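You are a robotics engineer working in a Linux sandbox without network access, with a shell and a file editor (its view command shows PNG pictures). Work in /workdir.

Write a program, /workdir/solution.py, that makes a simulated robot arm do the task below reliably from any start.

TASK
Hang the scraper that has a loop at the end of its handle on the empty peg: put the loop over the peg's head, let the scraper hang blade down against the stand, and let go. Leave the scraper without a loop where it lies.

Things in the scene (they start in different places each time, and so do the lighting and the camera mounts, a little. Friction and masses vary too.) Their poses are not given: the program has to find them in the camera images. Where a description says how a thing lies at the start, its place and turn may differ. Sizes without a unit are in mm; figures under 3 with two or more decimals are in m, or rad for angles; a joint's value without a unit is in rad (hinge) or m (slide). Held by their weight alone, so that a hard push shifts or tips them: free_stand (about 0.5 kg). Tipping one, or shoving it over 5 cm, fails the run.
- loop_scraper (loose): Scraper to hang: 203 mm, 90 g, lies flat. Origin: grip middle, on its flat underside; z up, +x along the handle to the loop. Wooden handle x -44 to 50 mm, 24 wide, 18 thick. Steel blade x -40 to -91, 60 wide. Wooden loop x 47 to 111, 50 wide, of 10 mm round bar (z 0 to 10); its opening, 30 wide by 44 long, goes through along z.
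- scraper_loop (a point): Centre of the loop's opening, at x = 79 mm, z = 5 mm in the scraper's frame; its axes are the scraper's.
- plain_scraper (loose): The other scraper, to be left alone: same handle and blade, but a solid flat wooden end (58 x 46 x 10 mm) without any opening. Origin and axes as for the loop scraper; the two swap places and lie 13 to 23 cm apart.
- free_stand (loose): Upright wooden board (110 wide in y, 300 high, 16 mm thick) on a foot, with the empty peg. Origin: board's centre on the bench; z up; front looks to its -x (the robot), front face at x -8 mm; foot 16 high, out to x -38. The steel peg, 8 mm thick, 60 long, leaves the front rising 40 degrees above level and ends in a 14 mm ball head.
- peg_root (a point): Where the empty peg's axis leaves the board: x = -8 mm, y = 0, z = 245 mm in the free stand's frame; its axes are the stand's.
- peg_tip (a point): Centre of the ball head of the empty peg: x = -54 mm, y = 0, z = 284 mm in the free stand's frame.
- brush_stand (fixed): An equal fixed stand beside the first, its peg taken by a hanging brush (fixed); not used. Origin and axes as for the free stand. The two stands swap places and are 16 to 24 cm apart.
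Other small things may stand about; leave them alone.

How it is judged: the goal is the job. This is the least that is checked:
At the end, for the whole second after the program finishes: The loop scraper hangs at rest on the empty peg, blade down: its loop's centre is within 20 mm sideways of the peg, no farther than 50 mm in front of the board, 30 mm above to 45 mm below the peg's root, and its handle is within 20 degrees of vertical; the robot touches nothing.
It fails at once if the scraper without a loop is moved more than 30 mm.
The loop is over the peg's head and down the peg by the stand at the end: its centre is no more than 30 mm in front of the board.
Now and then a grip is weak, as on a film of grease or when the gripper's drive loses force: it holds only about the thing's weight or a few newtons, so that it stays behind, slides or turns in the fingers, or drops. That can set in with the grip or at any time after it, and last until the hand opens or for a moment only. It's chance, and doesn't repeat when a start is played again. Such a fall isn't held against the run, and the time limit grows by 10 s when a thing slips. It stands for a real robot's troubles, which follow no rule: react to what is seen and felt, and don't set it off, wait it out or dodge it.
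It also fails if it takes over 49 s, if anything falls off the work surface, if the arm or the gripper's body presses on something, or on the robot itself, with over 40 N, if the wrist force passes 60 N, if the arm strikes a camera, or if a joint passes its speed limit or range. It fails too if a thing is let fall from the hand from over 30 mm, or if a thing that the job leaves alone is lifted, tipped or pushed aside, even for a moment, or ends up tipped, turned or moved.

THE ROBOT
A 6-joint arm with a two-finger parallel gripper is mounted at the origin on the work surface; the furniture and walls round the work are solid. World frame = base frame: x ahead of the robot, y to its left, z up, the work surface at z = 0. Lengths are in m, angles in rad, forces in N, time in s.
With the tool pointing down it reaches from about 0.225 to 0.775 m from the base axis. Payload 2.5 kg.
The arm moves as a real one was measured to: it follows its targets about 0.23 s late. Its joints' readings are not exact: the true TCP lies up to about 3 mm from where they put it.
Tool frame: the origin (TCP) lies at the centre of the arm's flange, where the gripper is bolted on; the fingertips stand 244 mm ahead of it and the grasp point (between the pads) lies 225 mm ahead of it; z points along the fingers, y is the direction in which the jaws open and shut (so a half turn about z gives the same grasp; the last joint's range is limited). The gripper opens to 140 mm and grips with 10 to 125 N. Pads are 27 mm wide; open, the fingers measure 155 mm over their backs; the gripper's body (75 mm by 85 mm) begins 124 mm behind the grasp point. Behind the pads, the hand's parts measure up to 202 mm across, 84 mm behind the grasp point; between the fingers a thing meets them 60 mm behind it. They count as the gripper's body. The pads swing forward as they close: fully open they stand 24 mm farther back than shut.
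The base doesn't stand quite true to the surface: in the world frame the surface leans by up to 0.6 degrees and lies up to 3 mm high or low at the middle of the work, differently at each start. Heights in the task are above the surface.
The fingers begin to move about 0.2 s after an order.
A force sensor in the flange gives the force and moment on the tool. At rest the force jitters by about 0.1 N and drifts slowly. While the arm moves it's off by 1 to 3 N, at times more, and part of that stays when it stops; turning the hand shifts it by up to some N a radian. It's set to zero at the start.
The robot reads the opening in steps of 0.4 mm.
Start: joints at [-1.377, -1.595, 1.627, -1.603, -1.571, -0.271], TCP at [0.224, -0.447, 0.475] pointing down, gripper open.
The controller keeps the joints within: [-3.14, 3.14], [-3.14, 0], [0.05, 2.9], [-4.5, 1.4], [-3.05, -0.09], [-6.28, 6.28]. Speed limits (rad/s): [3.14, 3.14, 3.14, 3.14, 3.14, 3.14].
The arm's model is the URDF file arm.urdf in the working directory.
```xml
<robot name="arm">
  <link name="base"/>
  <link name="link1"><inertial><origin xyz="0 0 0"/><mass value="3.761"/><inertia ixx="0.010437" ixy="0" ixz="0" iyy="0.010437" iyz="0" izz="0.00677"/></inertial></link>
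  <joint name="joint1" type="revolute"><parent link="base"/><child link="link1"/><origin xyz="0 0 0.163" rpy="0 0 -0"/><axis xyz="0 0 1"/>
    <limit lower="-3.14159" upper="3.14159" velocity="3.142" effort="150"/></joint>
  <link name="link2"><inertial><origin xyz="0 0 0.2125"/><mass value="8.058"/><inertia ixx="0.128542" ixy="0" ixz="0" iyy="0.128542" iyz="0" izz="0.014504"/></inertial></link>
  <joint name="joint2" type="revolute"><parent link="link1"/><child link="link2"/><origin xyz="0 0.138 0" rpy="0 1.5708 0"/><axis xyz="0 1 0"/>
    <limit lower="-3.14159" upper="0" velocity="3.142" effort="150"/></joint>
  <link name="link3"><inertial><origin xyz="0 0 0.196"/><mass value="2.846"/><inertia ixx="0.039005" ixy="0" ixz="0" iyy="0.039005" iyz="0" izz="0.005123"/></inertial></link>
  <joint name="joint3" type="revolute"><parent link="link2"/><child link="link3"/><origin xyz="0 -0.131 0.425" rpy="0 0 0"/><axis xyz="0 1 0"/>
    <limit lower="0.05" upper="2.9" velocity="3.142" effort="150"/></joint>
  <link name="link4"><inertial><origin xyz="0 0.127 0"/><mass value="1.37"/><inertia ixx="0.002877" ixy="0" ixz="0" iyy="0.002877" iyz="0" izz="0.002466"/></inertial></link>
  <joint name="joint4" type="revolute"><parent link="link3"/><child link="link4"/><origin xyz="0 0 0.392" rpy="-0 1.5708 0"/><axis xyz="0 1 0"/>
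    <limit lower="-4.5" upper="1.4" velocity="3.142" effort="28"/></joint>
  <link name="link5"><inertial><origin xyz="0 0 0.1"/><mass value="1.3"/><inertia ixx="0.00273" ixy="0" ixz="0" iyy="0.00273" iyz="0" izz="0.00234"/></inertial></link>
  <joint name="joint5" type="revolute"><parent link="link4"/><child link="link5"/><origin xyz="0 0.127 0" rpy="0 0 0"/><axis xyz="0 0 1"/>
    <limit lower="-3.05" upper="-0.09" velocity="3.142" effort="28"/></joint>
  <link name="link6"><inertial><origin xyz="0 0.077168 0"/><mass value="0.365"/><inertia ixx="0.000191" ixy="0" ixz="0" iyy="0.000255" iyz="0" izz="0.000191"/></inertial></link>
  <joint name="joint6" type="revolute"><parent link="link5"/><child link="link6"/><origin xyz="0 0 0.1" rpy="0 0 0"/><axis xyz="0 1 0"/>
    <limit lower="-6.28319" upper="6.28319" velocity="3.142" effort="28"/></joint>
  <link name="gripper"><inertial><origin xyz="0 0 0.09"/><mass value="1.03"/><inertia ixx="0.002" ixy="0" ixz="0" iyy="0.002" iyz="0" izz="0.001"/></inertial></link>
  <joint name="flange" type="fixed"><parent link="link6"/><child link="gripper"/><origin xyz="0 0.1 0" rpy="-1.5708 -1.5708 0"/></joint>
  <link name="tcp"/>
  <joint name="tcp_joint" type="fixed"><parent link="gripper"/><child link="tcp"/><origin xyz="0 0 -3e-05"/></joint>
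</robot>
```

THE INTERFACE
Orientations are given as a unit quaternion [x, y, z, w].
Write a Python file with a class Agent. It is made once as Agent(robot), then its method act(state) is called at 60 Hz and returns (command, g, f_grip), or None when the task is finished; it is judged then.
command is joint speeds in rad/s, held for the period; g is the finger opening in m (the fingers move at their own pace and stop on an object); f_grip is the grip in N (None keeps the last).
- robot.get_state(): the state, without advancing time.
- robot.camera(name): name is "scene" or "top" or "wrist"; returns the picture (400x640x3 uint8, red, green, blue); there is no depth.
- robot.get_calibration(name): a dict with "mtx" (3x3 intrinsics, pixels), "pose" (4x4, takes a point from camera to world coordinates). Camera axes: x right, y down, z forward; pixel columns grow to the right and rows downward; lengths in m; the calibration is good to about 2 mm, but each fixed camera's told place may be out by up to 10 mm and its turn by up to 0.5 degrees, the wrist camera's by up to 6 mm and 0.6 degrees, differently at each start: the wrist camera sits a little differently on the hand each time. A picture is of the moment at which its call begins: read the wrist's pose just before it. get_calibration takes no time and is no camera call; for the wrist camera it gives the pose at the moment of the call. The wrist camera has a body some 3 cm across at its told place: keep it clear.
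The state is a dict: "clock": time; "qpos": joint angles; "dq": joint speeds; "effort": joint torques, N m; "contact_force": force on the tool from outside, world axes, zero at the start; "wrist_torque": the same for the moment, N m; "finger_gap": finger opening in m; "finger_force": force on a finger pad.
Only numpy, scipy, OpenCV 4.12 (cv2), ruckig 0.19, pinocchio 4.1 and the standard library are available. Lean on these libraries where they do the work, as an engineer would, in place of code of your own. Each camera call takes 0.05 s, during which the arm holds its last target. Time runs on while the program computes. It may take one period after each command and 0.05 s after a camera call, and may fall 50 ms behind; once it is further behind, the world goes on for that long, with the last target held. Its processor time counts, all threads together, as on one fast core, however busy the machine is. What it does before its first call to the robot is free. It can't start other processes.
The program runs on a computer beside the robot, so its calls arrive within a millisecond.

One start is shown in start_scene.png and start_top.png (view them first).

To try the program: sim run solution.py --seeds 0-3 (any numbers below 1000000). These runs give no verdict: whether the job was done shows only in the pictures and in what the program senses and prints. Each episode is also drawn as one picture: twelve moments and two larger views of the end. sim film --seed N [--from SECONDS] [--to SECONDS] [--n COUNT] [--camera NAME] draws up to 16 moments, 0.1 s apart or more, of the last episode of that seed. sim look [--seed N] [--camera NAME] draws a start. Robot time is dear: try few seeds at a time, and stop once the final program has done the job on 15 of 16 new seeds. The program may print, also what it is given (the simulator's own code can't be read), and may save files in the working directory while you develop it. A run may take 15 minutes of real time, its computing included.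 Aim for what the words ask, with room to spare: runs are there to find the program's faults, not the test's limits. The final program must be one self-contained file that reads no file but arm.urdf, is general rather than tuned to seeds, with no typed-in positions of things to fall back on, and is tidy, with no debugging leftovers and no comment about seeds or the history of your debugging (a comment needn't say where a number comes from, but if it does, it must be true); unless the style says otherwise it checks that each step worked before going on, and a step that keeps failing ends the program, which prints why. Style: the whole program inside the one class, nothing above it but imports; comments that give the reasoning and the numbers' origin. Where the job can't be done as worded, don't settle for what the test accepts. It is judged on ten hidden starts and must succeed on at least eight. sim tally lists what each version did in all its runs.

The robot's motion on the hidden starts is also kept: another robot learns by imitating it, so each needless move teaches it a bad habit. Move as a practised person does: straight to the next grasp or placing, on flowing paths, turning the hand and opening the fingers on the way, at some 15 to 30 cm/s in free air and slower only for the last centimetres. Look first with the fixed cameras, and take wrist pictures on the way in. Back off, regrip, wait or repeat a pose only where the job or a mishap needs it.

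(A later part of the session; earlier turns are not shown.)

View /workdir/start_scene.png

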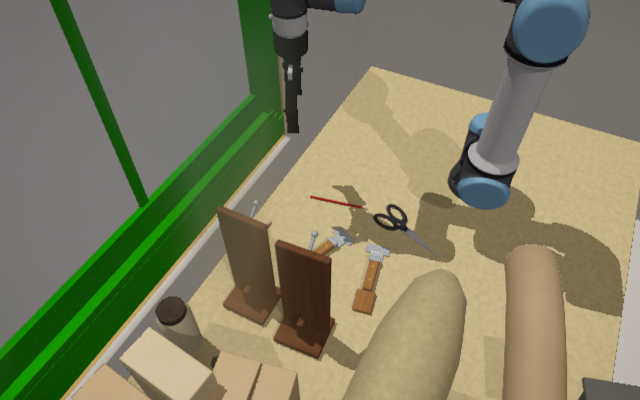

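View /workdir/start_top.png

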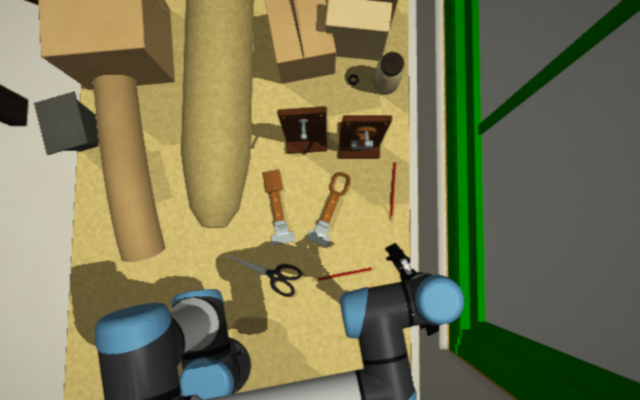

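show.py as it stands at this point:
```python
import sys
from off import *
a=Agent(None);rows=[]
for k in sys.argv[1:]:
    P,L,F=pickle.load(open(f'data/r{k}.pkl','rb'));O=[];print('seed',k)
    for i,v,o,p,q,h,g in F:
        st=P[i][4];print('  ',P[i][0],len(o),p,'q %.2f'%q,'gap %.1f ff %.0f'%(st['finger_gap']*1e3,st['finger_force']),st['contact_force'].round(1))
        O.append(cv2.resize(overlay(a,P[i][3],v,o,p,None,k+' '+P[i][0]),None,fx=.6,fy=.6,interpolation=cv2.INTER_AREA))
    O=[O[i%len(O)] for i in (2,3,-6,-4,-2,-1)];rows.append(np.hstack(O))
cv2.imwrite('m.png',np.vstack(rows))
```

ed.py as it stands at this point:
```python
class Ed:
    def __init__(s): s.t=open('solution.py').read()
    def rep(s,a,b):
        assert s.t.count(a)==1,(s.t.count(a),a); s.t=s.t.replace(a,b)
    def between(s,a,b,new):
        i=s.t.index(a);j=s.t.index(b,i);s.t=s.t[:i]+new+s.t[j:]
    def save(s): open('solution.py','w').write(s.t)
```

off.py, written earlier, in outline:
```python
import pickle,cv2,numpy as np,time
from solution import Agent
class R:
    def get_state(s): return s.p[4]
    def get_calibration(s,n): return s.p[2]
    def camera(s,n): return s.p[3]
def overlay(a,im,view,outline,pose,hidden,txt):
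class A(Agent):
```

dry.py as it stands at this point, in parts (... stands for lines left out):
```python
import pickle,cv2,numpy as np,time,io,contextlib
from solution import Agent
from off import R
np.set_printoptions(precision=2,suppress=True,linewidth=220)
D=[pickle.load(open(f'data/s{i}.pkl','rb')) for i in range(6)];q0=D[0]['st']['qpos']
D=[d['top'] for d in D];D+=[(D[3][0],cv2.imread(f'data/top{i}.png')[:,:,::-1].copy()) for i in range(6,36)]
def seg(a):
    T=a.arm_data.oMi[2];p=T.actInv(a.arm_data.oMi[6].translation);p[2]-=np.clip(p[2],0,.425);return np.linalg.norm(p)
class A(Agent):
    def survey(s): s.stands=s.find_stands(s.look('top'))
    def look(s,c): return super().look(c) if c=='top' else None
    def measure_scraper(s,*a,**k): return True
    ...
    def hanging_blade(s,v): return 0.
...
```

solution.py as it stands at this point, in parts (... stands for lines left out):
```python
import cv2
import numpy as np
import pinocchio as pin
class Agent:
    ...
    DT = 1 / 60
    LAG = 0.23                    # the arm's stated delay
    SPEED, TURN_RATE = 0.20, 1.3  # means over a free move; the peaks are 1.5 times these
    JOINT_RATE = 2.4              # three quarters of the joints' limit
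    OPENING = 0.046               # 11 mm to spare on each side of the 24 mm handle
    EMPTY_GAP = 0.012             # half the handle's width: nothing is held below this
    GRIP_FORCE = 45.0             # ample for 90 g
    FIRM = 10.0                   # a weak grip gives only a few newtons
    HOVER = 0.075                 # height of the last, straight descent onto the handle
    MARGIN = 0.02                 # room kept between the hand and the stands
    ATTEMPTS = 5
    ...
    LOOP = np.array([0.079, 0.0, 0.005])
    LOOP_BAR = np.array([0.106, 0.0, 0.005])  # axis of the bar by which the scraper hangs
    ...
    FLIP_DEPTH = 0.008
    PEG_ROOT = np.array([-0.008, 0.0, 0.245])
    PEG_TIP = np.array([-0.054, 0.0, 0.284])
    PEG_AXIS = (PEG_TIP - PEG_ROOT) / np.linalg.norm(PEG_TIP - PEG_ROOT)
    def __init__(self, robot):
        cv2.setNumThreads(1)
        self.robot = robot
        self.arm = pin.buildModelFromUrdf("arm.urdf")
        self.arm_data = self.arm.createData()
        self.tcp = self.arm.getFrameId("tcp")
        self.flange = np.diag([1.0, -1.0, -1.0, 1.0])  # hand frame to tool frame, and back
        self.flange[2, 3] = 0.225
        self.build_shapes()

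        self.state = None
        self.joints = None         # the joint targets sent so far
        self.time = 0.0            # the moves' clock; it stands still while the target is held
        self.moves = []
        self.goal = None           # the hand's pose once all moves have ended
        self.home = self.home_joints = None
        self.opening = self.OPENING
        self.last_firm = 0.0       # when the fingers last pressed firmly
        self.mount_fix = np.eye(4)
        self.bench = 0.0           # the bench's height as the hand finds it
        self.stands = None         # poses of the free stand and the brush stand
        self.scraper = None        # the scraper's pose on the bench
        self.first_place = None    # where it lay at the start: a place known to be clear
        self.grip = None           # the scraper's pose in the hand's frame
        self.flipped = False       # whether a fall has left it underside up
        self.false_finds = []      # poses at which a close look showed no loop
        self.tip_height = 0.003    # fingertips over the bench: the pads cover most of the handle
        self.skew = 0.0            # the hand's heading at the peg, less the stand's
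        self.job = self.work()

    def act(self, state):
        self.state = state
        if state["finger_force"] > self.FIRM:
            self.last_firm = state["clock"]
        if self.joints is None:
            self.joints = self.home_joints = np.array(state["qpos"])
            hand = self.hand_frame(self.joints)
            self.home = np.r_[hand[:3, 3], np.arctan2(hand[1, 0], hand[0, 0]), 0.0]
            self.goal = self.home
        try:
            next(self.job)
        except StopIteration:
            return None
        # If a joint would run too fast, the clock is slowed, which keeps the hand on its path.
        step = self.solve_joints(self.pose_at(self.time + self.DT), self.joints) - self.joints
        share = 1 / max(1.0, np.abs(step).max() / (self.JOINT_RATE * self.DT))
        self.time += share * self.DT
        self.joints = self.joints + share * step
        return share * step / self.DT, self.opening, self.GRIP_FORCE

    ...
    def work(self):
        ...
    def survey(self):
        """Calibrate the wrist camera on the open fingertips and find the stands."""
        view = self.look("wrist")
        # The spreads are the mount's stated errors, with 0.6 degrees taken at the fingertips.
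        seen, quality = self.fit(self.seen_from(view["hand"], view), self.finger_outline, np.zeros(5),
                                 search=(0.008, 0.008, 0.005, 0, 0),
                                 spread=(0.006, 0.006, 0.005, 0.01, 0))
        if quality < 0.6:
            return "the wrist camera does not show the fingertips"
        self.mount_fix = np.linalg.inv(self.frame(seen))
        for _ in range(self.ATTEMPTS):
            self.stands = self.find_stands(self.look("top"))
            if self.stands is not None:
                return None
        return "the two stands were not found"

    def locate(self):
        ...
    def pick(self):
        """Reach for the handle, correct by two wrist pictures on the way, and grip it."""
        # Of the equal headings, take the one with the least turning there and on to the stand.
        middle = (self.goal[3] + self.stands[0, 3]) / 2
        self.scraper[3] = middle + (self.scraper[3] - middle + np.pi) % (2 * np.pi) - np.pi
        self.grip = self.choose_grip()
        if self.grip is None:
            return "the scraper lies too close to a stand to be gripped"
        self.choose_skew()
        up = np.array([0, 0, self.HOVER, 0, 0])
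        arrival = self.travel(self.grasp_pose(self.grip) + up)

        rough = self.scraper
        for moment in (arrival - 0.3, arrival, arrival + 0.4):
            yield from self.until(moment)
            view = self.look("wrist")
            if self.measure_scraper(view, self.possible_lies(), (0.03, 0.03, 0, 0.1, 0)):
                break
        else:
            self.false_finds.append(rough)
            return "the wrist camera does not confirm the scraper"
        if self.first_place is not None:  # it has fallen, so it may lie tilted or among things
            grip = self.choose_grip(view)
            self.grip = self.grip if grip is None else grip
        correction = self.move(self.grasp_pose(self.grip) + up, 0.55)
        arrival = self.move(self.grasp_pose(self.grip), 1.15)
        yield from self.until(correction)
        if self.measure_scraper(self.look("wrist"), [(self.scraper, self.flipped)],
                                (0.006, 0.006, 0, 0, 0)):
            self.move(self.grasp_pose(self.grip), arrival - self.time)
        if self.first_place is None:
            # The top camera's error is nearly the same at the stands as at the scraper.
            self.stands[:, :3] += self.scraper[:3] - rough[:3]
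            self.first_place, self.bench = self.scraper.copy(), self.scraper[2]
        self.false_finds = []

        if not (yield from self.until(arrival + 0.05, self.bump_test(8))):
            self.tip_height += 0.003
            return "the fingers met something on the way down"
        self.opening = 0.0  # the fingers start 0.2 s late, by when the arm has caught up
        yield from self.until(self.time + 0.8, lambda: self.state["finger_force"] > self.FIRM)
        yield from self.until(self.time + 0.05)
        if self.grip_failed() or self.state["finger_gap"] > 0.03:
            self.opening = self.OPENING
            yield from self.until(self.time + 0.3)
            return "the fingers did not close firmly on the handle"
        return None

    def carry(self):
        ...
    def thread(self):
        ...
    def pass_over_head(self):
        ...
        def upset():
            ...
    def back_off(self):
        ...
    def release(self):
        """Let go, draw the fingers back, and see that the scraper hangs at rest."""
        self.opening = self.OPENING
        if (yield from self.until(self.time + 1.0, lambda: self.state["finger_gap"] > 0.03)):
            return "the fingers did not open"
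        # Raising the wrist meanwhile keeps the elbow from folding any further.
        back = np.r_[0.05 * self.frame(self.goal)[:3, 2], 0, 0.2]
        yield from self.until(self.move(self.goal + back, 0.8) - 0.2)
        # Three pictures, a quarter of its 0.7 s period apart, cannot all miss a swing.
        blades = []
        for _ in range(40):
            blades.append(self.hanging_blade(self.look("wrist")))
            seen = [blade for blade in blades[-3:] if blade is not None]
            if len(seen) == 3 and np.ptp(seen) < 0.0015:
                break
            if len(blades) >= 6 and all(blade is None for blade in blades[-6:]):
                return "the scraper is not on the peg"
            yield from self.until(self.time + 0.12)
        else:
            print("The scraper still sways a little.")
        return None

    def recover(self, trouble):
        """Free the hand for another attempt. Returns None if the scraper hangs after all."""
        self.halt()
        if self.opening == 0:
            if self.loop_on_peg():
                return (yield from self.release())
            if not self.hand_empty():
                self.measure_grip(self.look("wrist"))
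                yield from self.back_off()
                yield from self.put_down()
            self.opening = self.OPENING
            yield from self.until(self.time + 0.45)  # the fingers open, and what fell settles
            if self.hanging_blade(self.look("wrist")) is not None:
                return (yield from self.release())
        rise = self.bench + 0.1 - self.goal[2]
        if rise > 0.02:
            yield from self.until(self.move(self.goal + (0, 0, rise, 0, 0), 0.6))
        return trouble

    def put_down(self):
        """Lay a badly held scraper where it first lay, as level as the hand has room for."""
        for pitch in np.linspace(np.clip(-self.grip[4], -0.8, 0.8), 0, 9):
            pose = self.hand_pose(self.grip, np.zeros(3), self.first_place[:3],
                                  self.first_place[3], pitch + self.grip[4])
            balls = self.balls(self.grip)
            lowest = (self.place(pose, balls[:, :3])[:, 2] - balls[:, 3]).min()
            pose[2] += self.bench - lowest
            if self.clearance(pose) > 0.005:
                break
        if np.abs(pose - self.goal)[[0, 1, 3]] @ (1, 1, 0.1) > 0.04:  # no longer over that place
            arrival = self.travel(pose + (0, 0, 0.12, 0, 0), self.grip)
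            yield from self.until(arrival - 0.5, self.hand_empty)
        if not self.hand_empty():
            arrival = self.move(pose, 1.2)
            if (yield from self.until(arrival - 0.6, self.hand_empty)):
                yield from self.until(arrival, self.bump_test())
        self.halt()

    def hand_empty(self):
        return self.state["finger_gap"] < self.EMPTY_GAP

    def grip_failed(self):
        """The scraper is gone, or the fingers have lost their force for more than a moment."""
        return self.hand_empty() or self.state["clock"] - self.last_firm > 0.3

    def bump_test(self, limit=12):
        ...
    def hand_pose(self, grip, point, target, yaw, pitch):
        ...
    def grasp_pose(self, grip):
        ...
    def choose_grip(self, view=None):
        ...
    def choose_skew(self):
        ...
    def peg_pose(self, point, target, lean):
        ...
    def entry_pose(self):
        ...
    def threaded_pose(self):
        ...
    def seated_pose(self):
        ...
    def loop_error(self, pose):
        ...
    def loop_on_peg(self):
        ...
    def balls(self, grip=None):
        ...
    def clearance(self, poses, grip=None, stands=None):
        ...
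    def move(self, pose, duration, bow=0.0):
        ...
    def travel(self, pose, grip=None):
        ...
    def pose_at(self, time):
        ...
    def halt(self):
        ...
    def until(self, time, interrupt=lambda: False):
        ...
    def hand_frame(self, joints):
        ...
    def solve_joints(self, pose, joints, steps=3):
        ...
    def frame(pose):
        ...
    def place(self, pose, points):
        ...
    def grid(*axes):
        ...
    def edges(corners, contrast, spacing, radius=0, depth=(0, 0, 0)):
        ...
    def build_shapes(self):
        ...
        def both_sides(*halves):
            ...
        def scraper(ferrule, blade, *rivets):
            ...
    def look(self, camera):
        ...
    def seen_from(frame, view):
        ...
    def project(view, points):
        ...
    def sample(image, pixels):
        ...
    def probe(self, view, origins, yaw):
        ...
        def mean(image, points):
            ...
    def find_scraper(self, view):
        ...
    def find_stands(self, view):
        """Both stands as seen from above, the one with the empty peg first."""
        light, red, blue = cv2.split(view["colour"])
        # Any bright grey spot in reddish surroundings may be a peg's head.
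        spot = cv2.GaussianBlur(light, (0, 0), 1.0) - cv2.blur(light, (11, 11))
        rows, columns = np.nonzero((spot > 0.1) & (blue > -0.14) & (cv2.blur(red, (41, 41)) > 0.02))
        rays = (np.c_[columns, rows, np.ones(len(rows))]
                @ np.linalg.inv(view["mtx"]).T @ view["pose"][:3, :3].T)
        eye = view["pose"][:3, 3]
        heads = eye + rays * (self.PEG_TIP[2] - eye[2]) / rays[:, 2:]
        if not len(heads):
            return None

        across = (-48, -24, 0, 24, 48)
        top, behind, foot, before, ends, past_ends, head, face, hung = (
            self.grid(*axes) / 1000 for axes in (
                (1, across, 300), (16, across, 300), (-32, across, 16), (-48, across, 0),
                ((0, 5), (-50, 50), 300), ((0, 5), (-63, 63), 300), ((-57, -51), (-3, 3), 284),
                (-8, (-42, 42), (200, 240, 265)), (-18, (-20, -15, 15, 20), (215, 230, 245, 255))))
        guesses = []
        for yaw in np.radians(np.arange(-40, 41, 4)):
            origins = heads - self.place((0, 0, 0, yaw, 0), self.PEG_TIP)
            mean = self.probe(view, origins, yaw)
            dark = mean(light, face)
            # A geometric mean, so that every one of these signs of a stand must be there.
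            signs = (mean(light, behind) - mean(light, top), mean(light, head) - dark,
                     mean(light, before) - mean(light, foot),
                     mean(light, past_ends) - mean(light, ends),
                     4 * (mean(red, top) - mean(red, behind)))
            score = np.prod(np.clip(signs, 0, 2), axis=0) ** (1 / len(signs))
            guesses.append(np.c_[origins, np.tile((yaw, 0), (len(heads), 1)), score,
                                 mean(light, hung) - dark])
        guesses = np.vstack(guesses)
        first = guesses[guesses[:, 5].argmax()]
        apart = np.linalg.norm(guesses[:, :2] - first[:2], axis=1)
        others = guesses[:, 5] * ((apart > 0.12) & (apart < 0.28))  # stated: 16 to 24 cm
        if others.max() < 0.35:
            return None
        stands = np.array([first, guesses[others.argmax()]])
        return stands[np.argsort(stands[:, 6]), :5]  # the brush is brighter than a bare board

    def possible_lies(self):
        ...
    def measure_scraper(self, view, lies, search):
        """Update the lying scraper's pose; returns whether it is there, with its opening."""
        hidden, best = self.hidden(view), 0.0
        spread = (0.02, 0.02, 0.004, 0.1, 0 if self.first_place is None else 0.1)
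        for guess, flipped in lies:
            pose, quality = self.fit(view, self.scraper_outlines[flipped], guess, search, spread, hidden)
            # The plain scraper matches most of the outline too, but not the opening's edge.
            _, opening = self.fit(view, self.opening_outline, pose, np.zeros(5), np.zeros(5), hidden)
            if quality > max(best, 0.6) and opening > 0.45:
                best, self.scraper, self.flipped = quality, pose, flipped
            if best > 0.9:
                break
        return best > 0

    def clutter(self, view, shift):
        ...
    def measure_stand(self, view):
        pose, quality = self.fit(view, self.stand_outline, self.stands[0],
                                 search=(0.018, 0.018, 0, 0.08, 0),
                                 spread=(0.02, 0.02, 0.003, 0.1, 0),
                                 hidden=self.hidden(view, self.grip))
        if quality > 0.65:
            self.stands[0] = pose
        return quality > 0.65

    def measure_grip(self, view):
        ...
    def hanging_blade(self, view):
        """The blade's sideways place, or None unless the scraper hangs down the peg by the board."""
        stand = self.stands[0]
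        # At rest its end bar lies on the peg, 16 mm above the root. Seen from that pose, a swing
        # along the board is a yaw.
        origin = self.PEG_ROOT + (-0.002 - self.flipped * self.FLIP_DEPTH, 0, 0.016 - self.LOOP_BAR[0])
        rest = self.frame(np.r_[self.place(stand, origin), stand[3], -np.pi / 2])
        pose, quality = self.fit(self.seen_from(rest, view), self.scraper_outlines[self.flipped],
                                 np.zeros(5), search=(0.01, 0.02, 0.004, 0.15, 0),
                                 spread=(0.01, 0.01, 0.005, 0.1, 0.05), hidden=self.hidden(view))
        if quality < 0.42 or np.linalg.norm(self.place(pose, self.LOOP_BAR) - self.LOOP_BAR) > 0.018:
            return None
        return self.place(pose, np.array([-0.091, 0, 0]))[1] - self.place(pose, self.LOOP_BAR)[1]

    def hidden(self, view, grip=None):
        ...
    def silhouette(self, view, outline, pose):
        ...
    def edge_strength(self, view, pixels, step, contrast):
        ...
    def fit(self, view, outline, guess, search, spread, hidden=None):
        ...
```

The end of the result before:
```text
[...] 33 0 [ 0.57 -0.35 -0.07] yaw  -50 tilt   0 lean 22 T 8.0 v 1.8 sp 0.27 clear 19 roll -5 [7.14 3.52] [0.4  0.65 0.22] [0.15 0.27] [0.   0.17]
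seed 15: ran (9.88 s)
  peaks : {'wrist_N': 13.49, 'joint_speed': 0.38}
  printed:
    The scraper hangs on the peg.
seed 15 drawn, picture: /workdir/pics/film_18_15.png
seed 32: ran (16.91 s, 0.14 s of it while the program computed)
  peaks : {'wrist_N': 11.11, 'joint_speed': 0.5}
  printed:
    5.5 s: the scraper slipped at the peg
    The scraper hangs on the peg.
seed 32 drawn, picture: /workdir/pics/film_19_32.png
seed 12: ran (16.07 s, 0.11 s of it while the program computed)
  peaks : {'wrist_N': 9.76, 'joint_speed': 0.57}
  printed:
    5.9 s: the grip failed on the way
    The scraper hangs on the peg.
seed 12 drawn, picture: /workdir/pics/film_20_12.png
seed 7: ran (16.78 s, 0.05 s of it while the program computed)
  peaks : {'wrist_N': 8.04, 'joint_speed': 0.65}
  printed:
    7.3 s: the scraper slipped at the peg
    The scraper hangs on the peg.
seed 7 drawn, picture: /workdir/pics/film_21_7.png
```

```bash
cd /workdir; python3 show.py 15 32 12 7 | cut -c1-95; python3 -c "
import cv2,numpy as np
I=[cv2.imread(f'pics/film_{n}.png') for n in ('19_32','20_12','21_7')]
cv2.imwrite('m.png',np.vstack([np.hstack([cv2.resize(i[:675],(800,450)),i[675:]]) for i in I]))"
```

View /workdir/m.png

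```text
seed 15
   0.0 44 [0.0005 0.0052 0.0054 0.0021 0.    ] q 1.00 gap 140.0 ff 0 [0. 0. 0.]
   1.4 150 [ 0.3793 -0.273  -0.0054 -1.7808  0.    ] q 0.99 gap 45.9 ff 0 [ 0.4 -0.9 -1.6]
   1.4 32 [ 0.3793 -0.273  -0.0054 -1.7808  0.    ] q 0.97 gap 45.9 ff 0 [ 0.4 -0.9 -1.6]
   2.0 150 [ 0.3784 -0.2754 -0.0046 -1.7792  0.    ] q 0.96 gap 45.9 ff 0 [ 0.5 -1.5  1. ]
   2.0 32 [ 0.3784 -0.2754 -0.0046 -1.7792  0.    ] q 1.00 gap 45.9 ff 0 [ 0.5 -1.5  1. ]
   3.7 150 [ 0.0031 -0.0001 -0.0248 -0.0023 -0.2411] q 0.99 gap 21.5 ff 45 [ 0.  -0.6 -0. ]
   5.3 150 [ 0.0036  0.     -0.0244 -0.0018 -0.2538] q 0.96 gap 21.5 ff 45 [-1.2 -0.6 -0.9]
   5.3 88 [ 0.6701 -0.227  -0.0033 -0.0838  0.    ] q 0.68 gap 21.5 ff 45 [-1.2 -0.6 -0.9]
   5.7 150 [ 0.0039 -0.0001 -0.024  -0.0018 -0.2507] q 0.88 gap 21.5 ff 45 [-1.4  0.6 -1.7]
   5.7 88 [ 0.6624 -0.2273 -0.0043 -0.1226  0.    ] q 0.92 gap 21.5 ff 45 [-1.4  0.6 -1.7]
   6.5 150 [ 0.0041 -0.0001 -0.0237 -0.0011 -0.2536] q 0.88 gap 21.5 ff 45 [-1.2 -0.3 -2. ]
   6.5 88 [ 0.664  -0.2281 -0.0056 -0.1401  0.    ] q 0.89 gap 21.5 ff 45 [-1.2 -0.3 -2. ]
   8.2 150 [ 0.0027  0.0032  0.0032 -0.0736  0.0272] q 0.81 gap 45.9 ff 0 [-0.4  0.2  0.2]
   8.3 150 [ 0.0031  0.0033  0.0035 -0.0722  0.0215] q 0.80 gap 45.9 ff 0 [-1.9  0.4 -0.9]
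   8.5 150 [ 0.0032  0.0031  0.0029 -0.0725  0.0185] q 0.82 gap 45.9 ff 0 [-1.1 -0.2 -0.8]
seed 32
   0.0 44 [ 0.0008  0.0007  0.0045 -0.0019  0.    ] q 1.00 gap 140.0 ff 0 [0. 0. 0.]
   1.8 150 [ 0.3919 -0.2263 -0.0017  0.0252  0.    ] q 0.87 gap 45.9 ff 0 [-0.3  0.5 -1.3]
   1.8 32 [ 0.3919 -0.2263 -0.0017  0.0252  0.    ] q 0.72 gap 45.9 ff 0 [-0.3  0.5 -1.3]
   2.4 150 [ 0.3914 -0.2292 -0.0014  0.0151  0.    ] q 0.99 gap 45.9 ff 0 [1.8 0.9 0. ]
   2.4 32 [ 0.3914 -0.2292 -0.0014  0.0151  0.    ] q 1.00 gap 45.9 ff 0 [1.8 0.9 0. ]
   4.1 150 [-0.0001 -0.0002 -0.0214 -0.0038 -0.0077] q 0.99 gap 21.5 ff 46 [ 2.2  0.1 -0.8]
   5.5 150 [ 0.0093  0.001  -0.0268 -0.0092  0.1555] q 0.16 gap 31.5 ff 0 [-1.  1. -0.]
   5.5 150 [ 0.0139 -0.0002 -0.0333  0.0038 -0.5648] q 0.19 gap 31.5 ff 0 [-1.  1. -0.]
   5.5 150 [-0.003   0.0001 -0.014  -0.0261 -0.1087] q 0.21 gap 19.9 ff 0 [-1.2  0.9  0. ]
   5.5 150 [ 0.     -0.0005 -0.0085 -0.0045 -0.1428] q 0.19 gap 19.9 ff 0 [-1.2  0.9  0. ]
   6.1 150 [0.0079 0.0036 0.0052 0.0615 0.008 ] q 0.22 gap 45.9 ff 0 [-0.9  0.6  0.1]
   8.9 150 [ 0.4659 -0.3702  0.0153 -0.1335  0.0101] q 0.89 gap 45.9 ff 0 [1.2 0.9 0.2]
   8.9 32 [ 0.4659 -0.3702  0.0153 -0.1335  0.0101] q 1.00 gap 45.9 ff 0 [1.2 0.9 0.2]
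   8.9 126 [ 0.4661 -0.3701  0.0141 -0.1354 -0.0015] q 0.89 gap 45.9 ff 0 [1.2 0.9 0.2]
   8.9 32 [ 0.4661 -0.3701  0.0141 -0.1354 -0.0015] q 1.00 gap 45.9 ff 0 [1.2 0.9 0.2]
   8.9 150 [ 0.4658 -0.3701  0.0166 -0.1345  0.0168] q 0.88 gap 45.9 ff 0 [1.2 0.9 0.2]
   8.9 32 [ 0.4658 -0.3701  0.0166 -0.1345  0.0168] q 1.00 gap 45.9 ff 0 [1.2 0.9 0.2]
   8.9 126 [ 0.4661 -0.37    0.0152 -0.1361  0.0051] q 0.90 gap 45.9 ff 0 [1.2 0.9 0.2]
   8.9 32 [ 0.4661 -0.37    0.0152 -0.1361  0.0051] q 1.00 gap 45.9 ff 0 [1.2 0.9 0.2]
   9.5 126 [ 0.4636 -0.3706  0.0145 -0.1281 -0.0503] q 0.87 gap 45.9 ff 0 [ 1.7 -0.2  0.4]
   9.5 32 [ 0.4636 -0.3706  0.0145 -0.1281 -0.0503] q 1.00 gap 45.9 ff 0 [ 1.7 -0.2  0.4]
   11.2 126 [ 0.0131 -0.0024 -0.0198  0.0026  0.2272] q 0.87 gap 23.5 ff 44 [ 3.1  0.1 -1.5]
   12.3 126 [ 0.0135 -0.0024 -0.0196  0.0021  0.1987] q 0.82 gap 23.5 ff 45 [-1.2  0.4  0.3]
   12.3 88 [ 0.6011 -0.3577 -0.001  -0.0262  0.    ] q 0.91 gap 23.5 ff 45 [-1.2  0.4  0.3]
   12.7 126 [ 0.0133 -0.0022 -0.0201 -0.0023  0.1897] q 0.86 gap 23.5 ff 45 [-2.1  1.4 -0.8]
   12.7 88 [ 0.5989 -0.3579 -0.0005 -0.0496  0.    ] q 1.00 gap 23.5 ff 45 [-2.1  1.4 -0.8]
   13.5 126 [ 0.0142 -0.0019 -0.0184 -0.0051  0.2071] q 0.84 gap 23.5 ff 45 [-1.6  0.6 -0.3]
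   13.5 88 [ 0.5981 -0.3582 -0.0001 -0.0428  0.    ] q 0.93 gap 23.5 ff 45 [-1.6  0.6 -0.3]
   15.2 126 [ 0.0015 -0.0002 -0.0064  0.0014 -0.0355] q 0.80 gap 45.9 ff 0 [-1.5  1.1  0.7]
   15.4 126 [ 0.0018  0.0001 -0.0061  0.0022 -0.0389] q 0.79 gap 45.9 ff 0 [-0.9  0.2  0. ]
   15.6 126 [ 0.0019 -0.0001 -0.0069  0.0018 -0.0369] q 0.80 gap 45.9 ff 0 [-1.4  0.3 -0.1]
seed 12
   0.0 44 [0.0022 0.0003 0.0057 0.0034 0.    ] q 1.00 gap 140.0 ff 0 [0. 0. 0.]
   2.3 150 [ 0.5247 -0.1816 -0.0008 -1.9751  0.    ] q 0.99 gap 45.9 ff 0 [-0.4  2.1 -0.3]
   2.3 32 [ 0.5247 -0.1816 -0.0008 -1.9751  0.    ] q 1.00 gap 45.9 ff 0 [-0.4  2.1 -0.3]
   2.9 150 [ 0.5246 -0.1815 -0.0006 -1.9753  0.    ] q 1.00 gap 45.9 ff 0 [-0.8  1.8  0.1]
   2.9 32 [ 0.5246 -0.1815 -0.0006 -1.9753  0.    ] q 1.00 gap 45.9 ff 0 [-0.8  1.8  0.1]
   4.6 150 [ 0.0026 -0.0001 -0.0253 -0.0024 -0.2602] q 0.97 gap 21.5 ff 46 [ 0.3  1.2 -1.1]
   5.9 150 [ 0.0135  0.0003 -0.0286 -0.0328 -0.0747] q 0.21 gap 16.0 ff 0 [0.6 1.  0.4]
   5.9 150 [-0.0155 -0.0004 -0.0419 -0.0061 -0.5431] q 0.23 gap 16.0 ff 0 [0.6 1.  0.4]
   6.5 150 [-0.0009  0.005  -0.0027 -0.1155 -0.0017] q 0.30 gap 45.9 ff 0 [ 0.3 -1.3 -0.6]
   7.8 150 [ 0.4415 -0.3073  0.0124 -1.4014 -0.1591] q 0.98 gap 45.9 ff 0 [-0.2  1.2  0.3]
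   7.8 32 [ 0.4415 -0.3073  0.0124 -1.4014 -0.1591] q 1.00 gap 45.9 ff 0 [-0.2  1.2  0.3]
   8.4 150 [ 0.4416 -0.3071  0.0133 -1.4017 -0.1635] q 0.98 gap 45.9 ff 0 [-0.8  0.6  1.1]
   8.4 32 [ 0.4416 -0.3071  0.0133 -1.4017 -0.1635] q 1.00 gap 45.9 ff 0 [-0.8  0.6  1.1]
   10.1 150 [ 0.0028 -0.0001 -0.0255 -0.0039 -0.2614] q 0.98 gap 21.5 ff 45 [-0.2  0.2 -1.5]
   11.5 150 [ 0.0038  0.0001 -0.0245 -0.005  -0.2691] q 0.91 gap 21.5 ff 45 [ 0.1 -1.4 -1.1]
   11.5 88 [ 0.6128 -0.372  -0.0012 -0.086   0.    ] q 1.00 gap 21.5 ff 45 [ 0.1 -1.4 -1.1]
   11.9 150 [ 0.0038  0.0001 -0.0243 -0.0051 -0.2689] q 0.86 gap 21.5 ff 45 [ 0.7 -0.6 -1.6]
   11.9 88 [ 0.6145 -0.3718 -0.0019 -0.0797  0.    ] q 0.97 gap 21.5 ff 45 [ 0.7 -0.6 -1.6]
   12.7 150 [ 0.0038  0.     -0.0243 -0.0053 -0.2695] q 0.87 gap 21.5 ff 45 [ 0.5 -0.4 -1.6]
   12.7 88 [ 0.6142 -0.372  -0.0013 -0.0822  0.    ] q 0.95 gap 21.5 ff 45 [ 0.5 -0.4 -1.6]
   14.4 150 [ 0.003   0.001   0.0019 -0.0083  0.0069] q 0.73 gap 45.9 ff 0 [ 1.2 -2.2 -0.5]
   14.5 150 [ 0.0033  0.001   0.0022 -0.0099  0.0078] q 0.75 gap 45.9 ff 0 [ 1.3 -0.8 -0.5]
   14.7 150 [ 0.0035  0.001   0.0026 -0.0082  0.005 ] q 0.76 gap 45.9 ff 0 [ 1.6 -0.2  0.1]
seed 7
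   0.0 44 [0.     0.0009 0.0036 0.0066 0.    ] q 1.00 gap 140.0 ff 0 [0. 0. 0.]
   2.1 150 [ 0.4679 -0.2275  0.0006 -3.6268  0.    ] q 0.95 gap 45.9 ff 0 [-3.6 -4.  -0.5]
   2.1 32 [ 0.4679 -0.2275  0.0006 -3.6268  0.    ] q 0.94 gap 45.9 ff 0 [-3.6 -4.  -0.5]
   2.7 150 [ 0.4681 -0.2278  0.0006 -3.6285  0.    ] q 1.00 gap 45.9 ff 0 [-3.1 -3.3  0.4]
   2.7 32 [ 0.4681 -0.2278  0.0006 -3.6285  0.    ] q 1.00 gap 45.9 ff 0 [-3.1 -3.3  0.4]
   4.4 150 [ 0.003   0.     -0.0257 -0.0009 -0.2557] q 0.99 gap 21.1 ff 46 [-3.3 -4.4 -1.9]
   7.3 150 [-0.0046 -0.0002 -0.0301  0.0045 -0.2983] q 0.19 gap 16.0 ff 0 [-3.1  1.6 -0.3]
   7.3 150 [ 0.0324  0.0013 -0.0266 -0.0093 -0.6728] q 0.25 gap 16.0 ff 0 [-3.1  1.6 -0.3]
   7.3 150 [-0.0093 -0.0002 -0.0281 -0.0012 -0.3531] q 0.24 gap 3.2 ff 0 [-3.3  2.1 -0.4]
   7.3 150 [ 0.0423  0.0006 -0.0106 -0.0147 -0.9621] q 0.28 gap 3.2 ff 0 [-3.3  2.1 -0.4]
   7.8 150 [ 0.0026 -0.022   0.0036 -0.0408 -0.0185] q 0.23 gap 45.9 ff 0 [-3.5  2.  -0.8]
   8.8 150 [ 0.5124 -0.2878  0.0119 -0.2708 -0.0735] q 0.73 gap 45.9 ff 0 [-2.9  1.6  1. ]
   8.8 32 [ 0.5124 -0.2878  0.0119 -0.2708 -0.0735] q 0.94 gap 45.9 ff 0 [-2.9  1.6  1. ]
   8.8 126 [ 0.5122 -0.2877  0.0111 -0.2706 -0.1096] q 0.92 gap 45.9 ff 0 [-2.9  1.6  1. ]
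   8.8 32 [ 0.5122 -0.2877  0.0111 -0.2706 -0.1096] q 0.94 gap 45.9 ff 0 [-2.9  1.6  1. ]
   9.4 126 [ 0.5135 -0.2868  0.0128 -0.269  -0.0785] q 0.92 gap 45.9 ff 0 [-2.   1.4 -0.1]
   9.4 32 [ 0.5135 -0.2868  0.0128 -0.269  -0.0785] q 1.00 gap 45.9 ff 0 [-2.   1.4 -0.1]
   11.1 126 [ 0.0149  0.0001 -0.0162  0.0007 -0.0704] q 0.92 gap 21.5 ff 46 [-0.5  1.7 -3.1]
   12.2 126 [ 0.0158 -0.     -0.0148  0.0012 -0.0801] q 0.86 gap 21.5 ff 46 [-2.7  1.9 -1.3]
   12.2 88 [ 0.6291 -0.3538 -0.0035 -0.0725  0.    ] q 0.94 gap 21.5 ff 46 [-2.7  1.9 -1.3]
   12.6 126 [ 0.0156 -0.     -0.0154 -0.0003 -0.0792] q 0.90 gap 21.5 ff 46 [-3.8  1.1 -2.8]
   12.6 88 [ 0.6294 -0.3538 -0.0033 -0.0767  0.    ] q 0.89 gap 21.5 ff 46 [-3.8  1.1 -2.8]
   13.4 126 [ 0.0158 -0.0001 -0.0149  0.0023 -0.0775] q 0.83 gap 21.5 ff 46 [-4.1  1.1 -2.2]
   13.4 88 [ 0.6294 -0.3536 -0.0018 -0.0839  0.    ] q 0.97 gap 21.5 ff 46 [-4.1  1.1 -2.2]
   15.1 126 [ 0.0017 -0.      0.0029 -0.0112  0.0484] q 0.59 gap 45.9 ff 0 [-2.9  1.2 -1.4]
   15.2 126 [ 0.0021  0.0002  0.0068 -0.0143  0.0904] q 0.65 gap 45.9 ff 0 [-3.1  1.4 -1.8]
   15.4 126 [ 0.0022  0.0004  0.0079 -0.0146  0.0915] q 0.70 gap 45.9 ff 0 [-4.1  2.3 -1.4]
```

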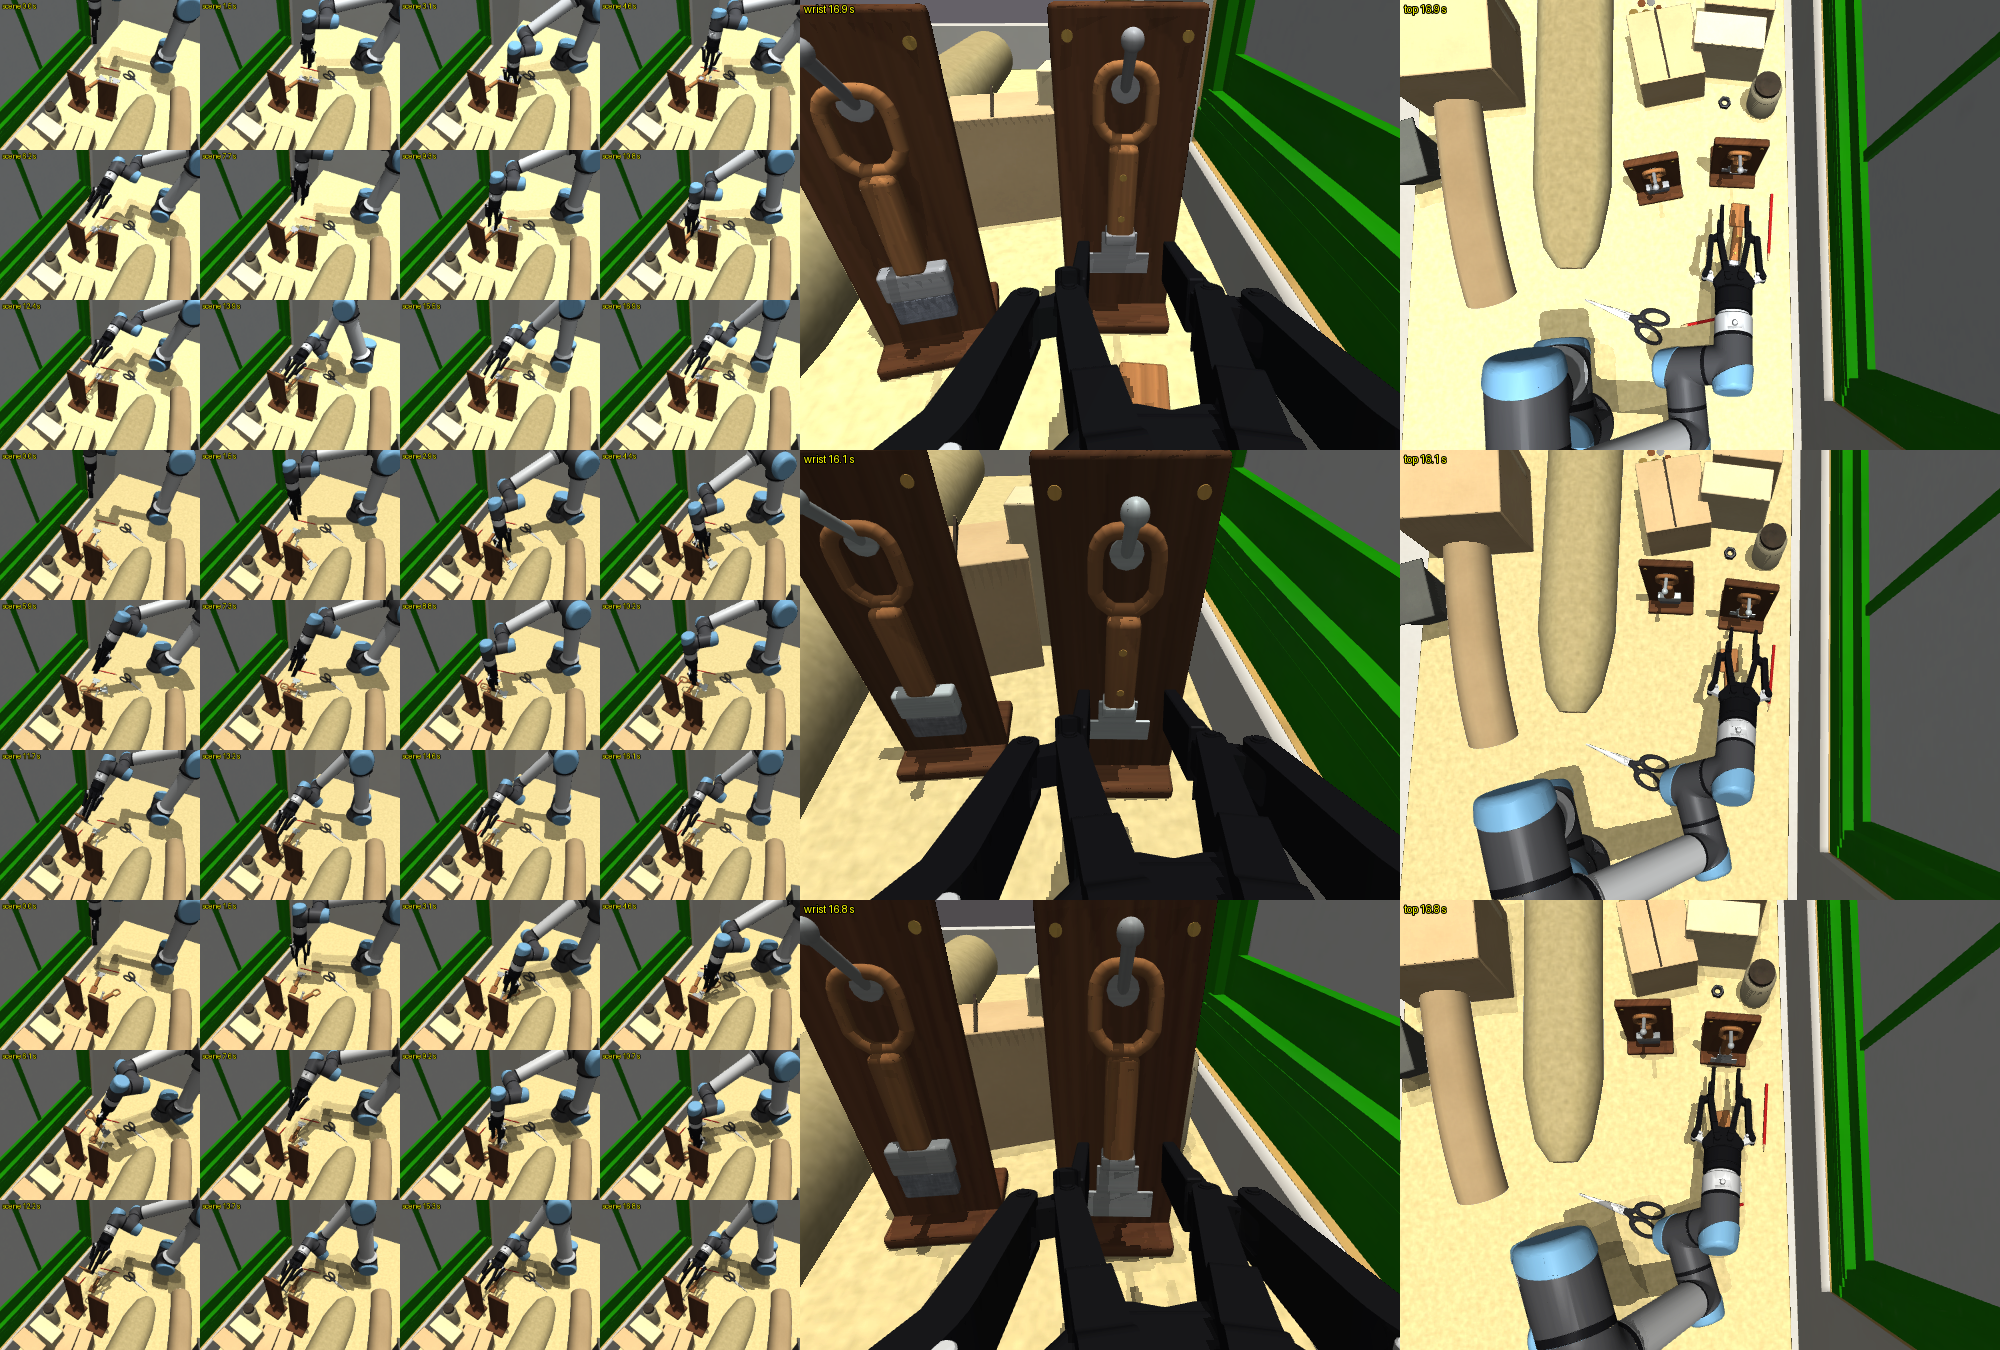

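```bash
cd /workdir; python3 - <<'E'
from ed import Ed
e=Ed()
e.rep("self.opening, self.GRIP_FORCE","self.opening, self.force")
e.rep("        self.opening = self.OPENING\n        self.last_firm","        self.opening, self.force = self.OPENING, self.GRIP_FORCE\n        self.last_firm")
e.rep("        self.opening = 0.0  # the fingers start 0.2 s late, by when the arm has caught up\n","        # The fingers start 0.2 s late, by when the arm has caught up.\n        self.opening, self.force = 0.0, self.GRIP_FORCE\n")
e.rep("            self.tip_height += 0.003\n","            yield from self.recoil()\n            self.tip_height += 0.003\n")
e.between("        if not self.hand_empty():\n            arrival = self.move(pose, 1.2)","    def hand_empty",'''        if not self.hand_empty():
            self.force = 15.0  # lightly held, it gives way if one end meets the bench early
            arrival = self.move(pose, 1.4)
            if (yield from self.until(arrival - 0.8, self.hand_empty)):
                if not (yield from self.until(arrival, self.bump_test(8))):
                    yield from self.recoil()
        self.halt()

    def recoil(self):
        """After a bump from below, take back the 15 mm or so by which the target leads the arm."""
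        self.halt()
        yield from self.until(self.move(self.goal + (0, 0, 0.015, 0, 0), 0.1))

''')
e.rep("""        if quality < 0.6:
            return "the wrist camera does not show the fingertips"
        self.mount_fix = np.linalg.inv(self.frame(seen))
""","""        if quality > 0.6:
            self.mount_fix = np.linalg.inv(self.frame(seen))
        else:
            print("The fingertips are not clear to see; using the wrist camera's told place.")
""")
e.rep("search=(0.018, 0.018, 0, 0.08, 0)","search=(0.027, 0.027, 0, 0.1, 0)")
e.rep("            # The plain scraper matches most","            quality -= 0.05 * flipped  # the underside has no rivets, so it is easier to match\n            # The plain scraper matches most")
e.rep("np.ptp(seen) < 0.0015:","np.all(np.ptp(seen, axis=0) < (0.0015, 0.004)):")
e.rep("The blade's sideways place, or None unless the scraper hangs down the peg by the board.","The blade's swing (sideways, outwards), or None unless the scraper hangs by the board.")
e.rep("return self.place(pose, np.array([-0.091, 0, 0]))[1] - self.place(pose, self.LOOP_BAR)[1]","return (self.place(pose, np.array([-0.091, 0, 0])) - self.place(pose, self.LOOP_BAR))[1:]")
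e.save()
E
cat > t2.py <<'E'
from off import *
import solution,re
src=open('solution.py').read().replace("stands[np.argsort(stands[:, 6]), :5]","stands[np.argsort(stands[:, 6])]");ns={};exec(src,ns)
D=[pickle.load(open(f'data/s{i}.pkl','rb'))['top'] for i in range(6)];D+=[(D[3][0],cv2.imread(f'data/top{i}.png')[:,:,::-1].copy()) for i in range(6,36)]
for i,(c,im) in enumerate(D):
    r=R();r.p=(0,0,c,im,0);a=ns['Agent'](r);v=a.look('top');s=a.find_stands(v);print(i,round(float(a.find_scraper(v)[1]),2),s[:,5].round(2),s[:,6].round(2),end=' | ' if i%3<2 else '\n')
E
python3 t2.py
cat > wrap2.txt <<'E'
Dropper=Agent
class Agent(Logged):
    t0=None
    def act(s,st):
        if s.t0 is None and st['finger_force']>10: s.t0=st['clock']
        if s.t0 and WEAK[0]<st['clock']-s.t0<WEAK[1]: st=dict(st,finger_force=4.)
        return super().act(st)
E
for a in "17 1.0,1.5" "23 3.5,3.6"; do set -- $a; (cat solution.py wrap.txt wrap2.txt; echo "SEED=$1;WEAK=$2") > dev.py; sim run dev.py --seeds $1; done; python3 -c "
import cv2,numpy as np
I=[cv2.imread(f'pics/film_{n}.png') for n in ('22_17','23_23')]
cv2.imwrite('m.png',np.hstack(I))"
```

View /workdir/m.png

```text
0 1.0 [1.01 1.09] [-0.06  0.48] | 1 1.0 [1.13 1.15] [0.05 0.46] | 2 1.0 [1.14 1.14] [0.06 0.65]
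3 0.98 [1.   1.04] [-0.    0.38] | 4 0.91 [0.99 1.06] [0.04 0.53] | 5 1.0 [1.19 1.24] [-0.01  0.61]
6 1.0 [0.84 0.75] [0.01 0.24] | 7 0.99 [1.17 1.15] [-0.01  0.44] | 8 1.0 [1.06 1.2 ] [0.03 0.56]
9 1.0 [1.14 0.96] [-0.02  0.41] | 10 1.0 [0.84 0.99] [-0.04  0.43] | 11 1.0 [0.93 1.08] [-0.    0.52]
12 0.99 [1.09 1.14] [-0.04  0.45] | 13 1.0 [0.85 0.67] [0.01 0.21] | 14 1.0 [1.02 1.  ] [-0.08  0.52]
15 1.0 [0.73 0.88] [-0.   0.2] | 16 1.0 [1.08 1.15] [-0.02  0.51] | 17 0.97 [0.78 0.81] [-0.02  0.17]
18 1.0 [1.03 1.06] [-0.    0.55] | 19 0.98 [1.03 0.9 ] [-0.    0.29] | 20 1.0 [1.01 1.09] [0.01 0.69]
21 1.0 [0.69 0.85] [0.02 0.27] | 22 1.0 [1.15 1.17] [-0.1   0.53] | 23 1.0 [0.87 1.02] [0.05 0.37]
24 1.0 [1.23 1.22] [0.01 0.64] | 25 0.96 [0.65 0.56] [-0.03  0.19] | 26 1.0 [0.88 0.95] [-0.02  0.34]
27 1.0 [0.98 1.14] [-0.01  0.52] | 28 0.99 [0.99 1.07] [0.04 0.52] | 29 0.99 [1.17 1.2 ] [0.03 0.69]
30 1.0 [0.88 0.99] [0.   0.34] | 31 0.99 [0.95 1.09] [-0.01  0.3 ] | 32 1.0 [1.15 1.15] [-0.05  0.55]
33 0.99 [1.11 1.05] [-0.03  0.42] | 34 1.0 [0.8  0.74] [-0.01  0.27] | 35 0.99 [0.75 0.76] [-0.02  0.17]
seed 17: ran (16.93 s, 0.23 s of it while the program computed)
  peaks (forces smoothed over 0.04 s; joint_speed as a share of its limit): {'wrist_N': 14.51, 'joint_speed': 0.62}
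  printed:
    5.1 s: the grip failed on the way
    The scraper hangs on the peg.
seed 17 drawn, picture: /workdir/pics/film_22_17.png
1 run
seed 23: ran (12.8 s, 0.08 s of it while the program computed)
  peaks (forces smoothed over 0.04 s; joint_speed as a share of its limit): {'wrist_N': 10.8, 'joint_speed': 0.54}
  printed:
    The scraper hangs on the peg.
seed 23 drawn, picture: /workdir/pics/film_23_23.png
1 run
```

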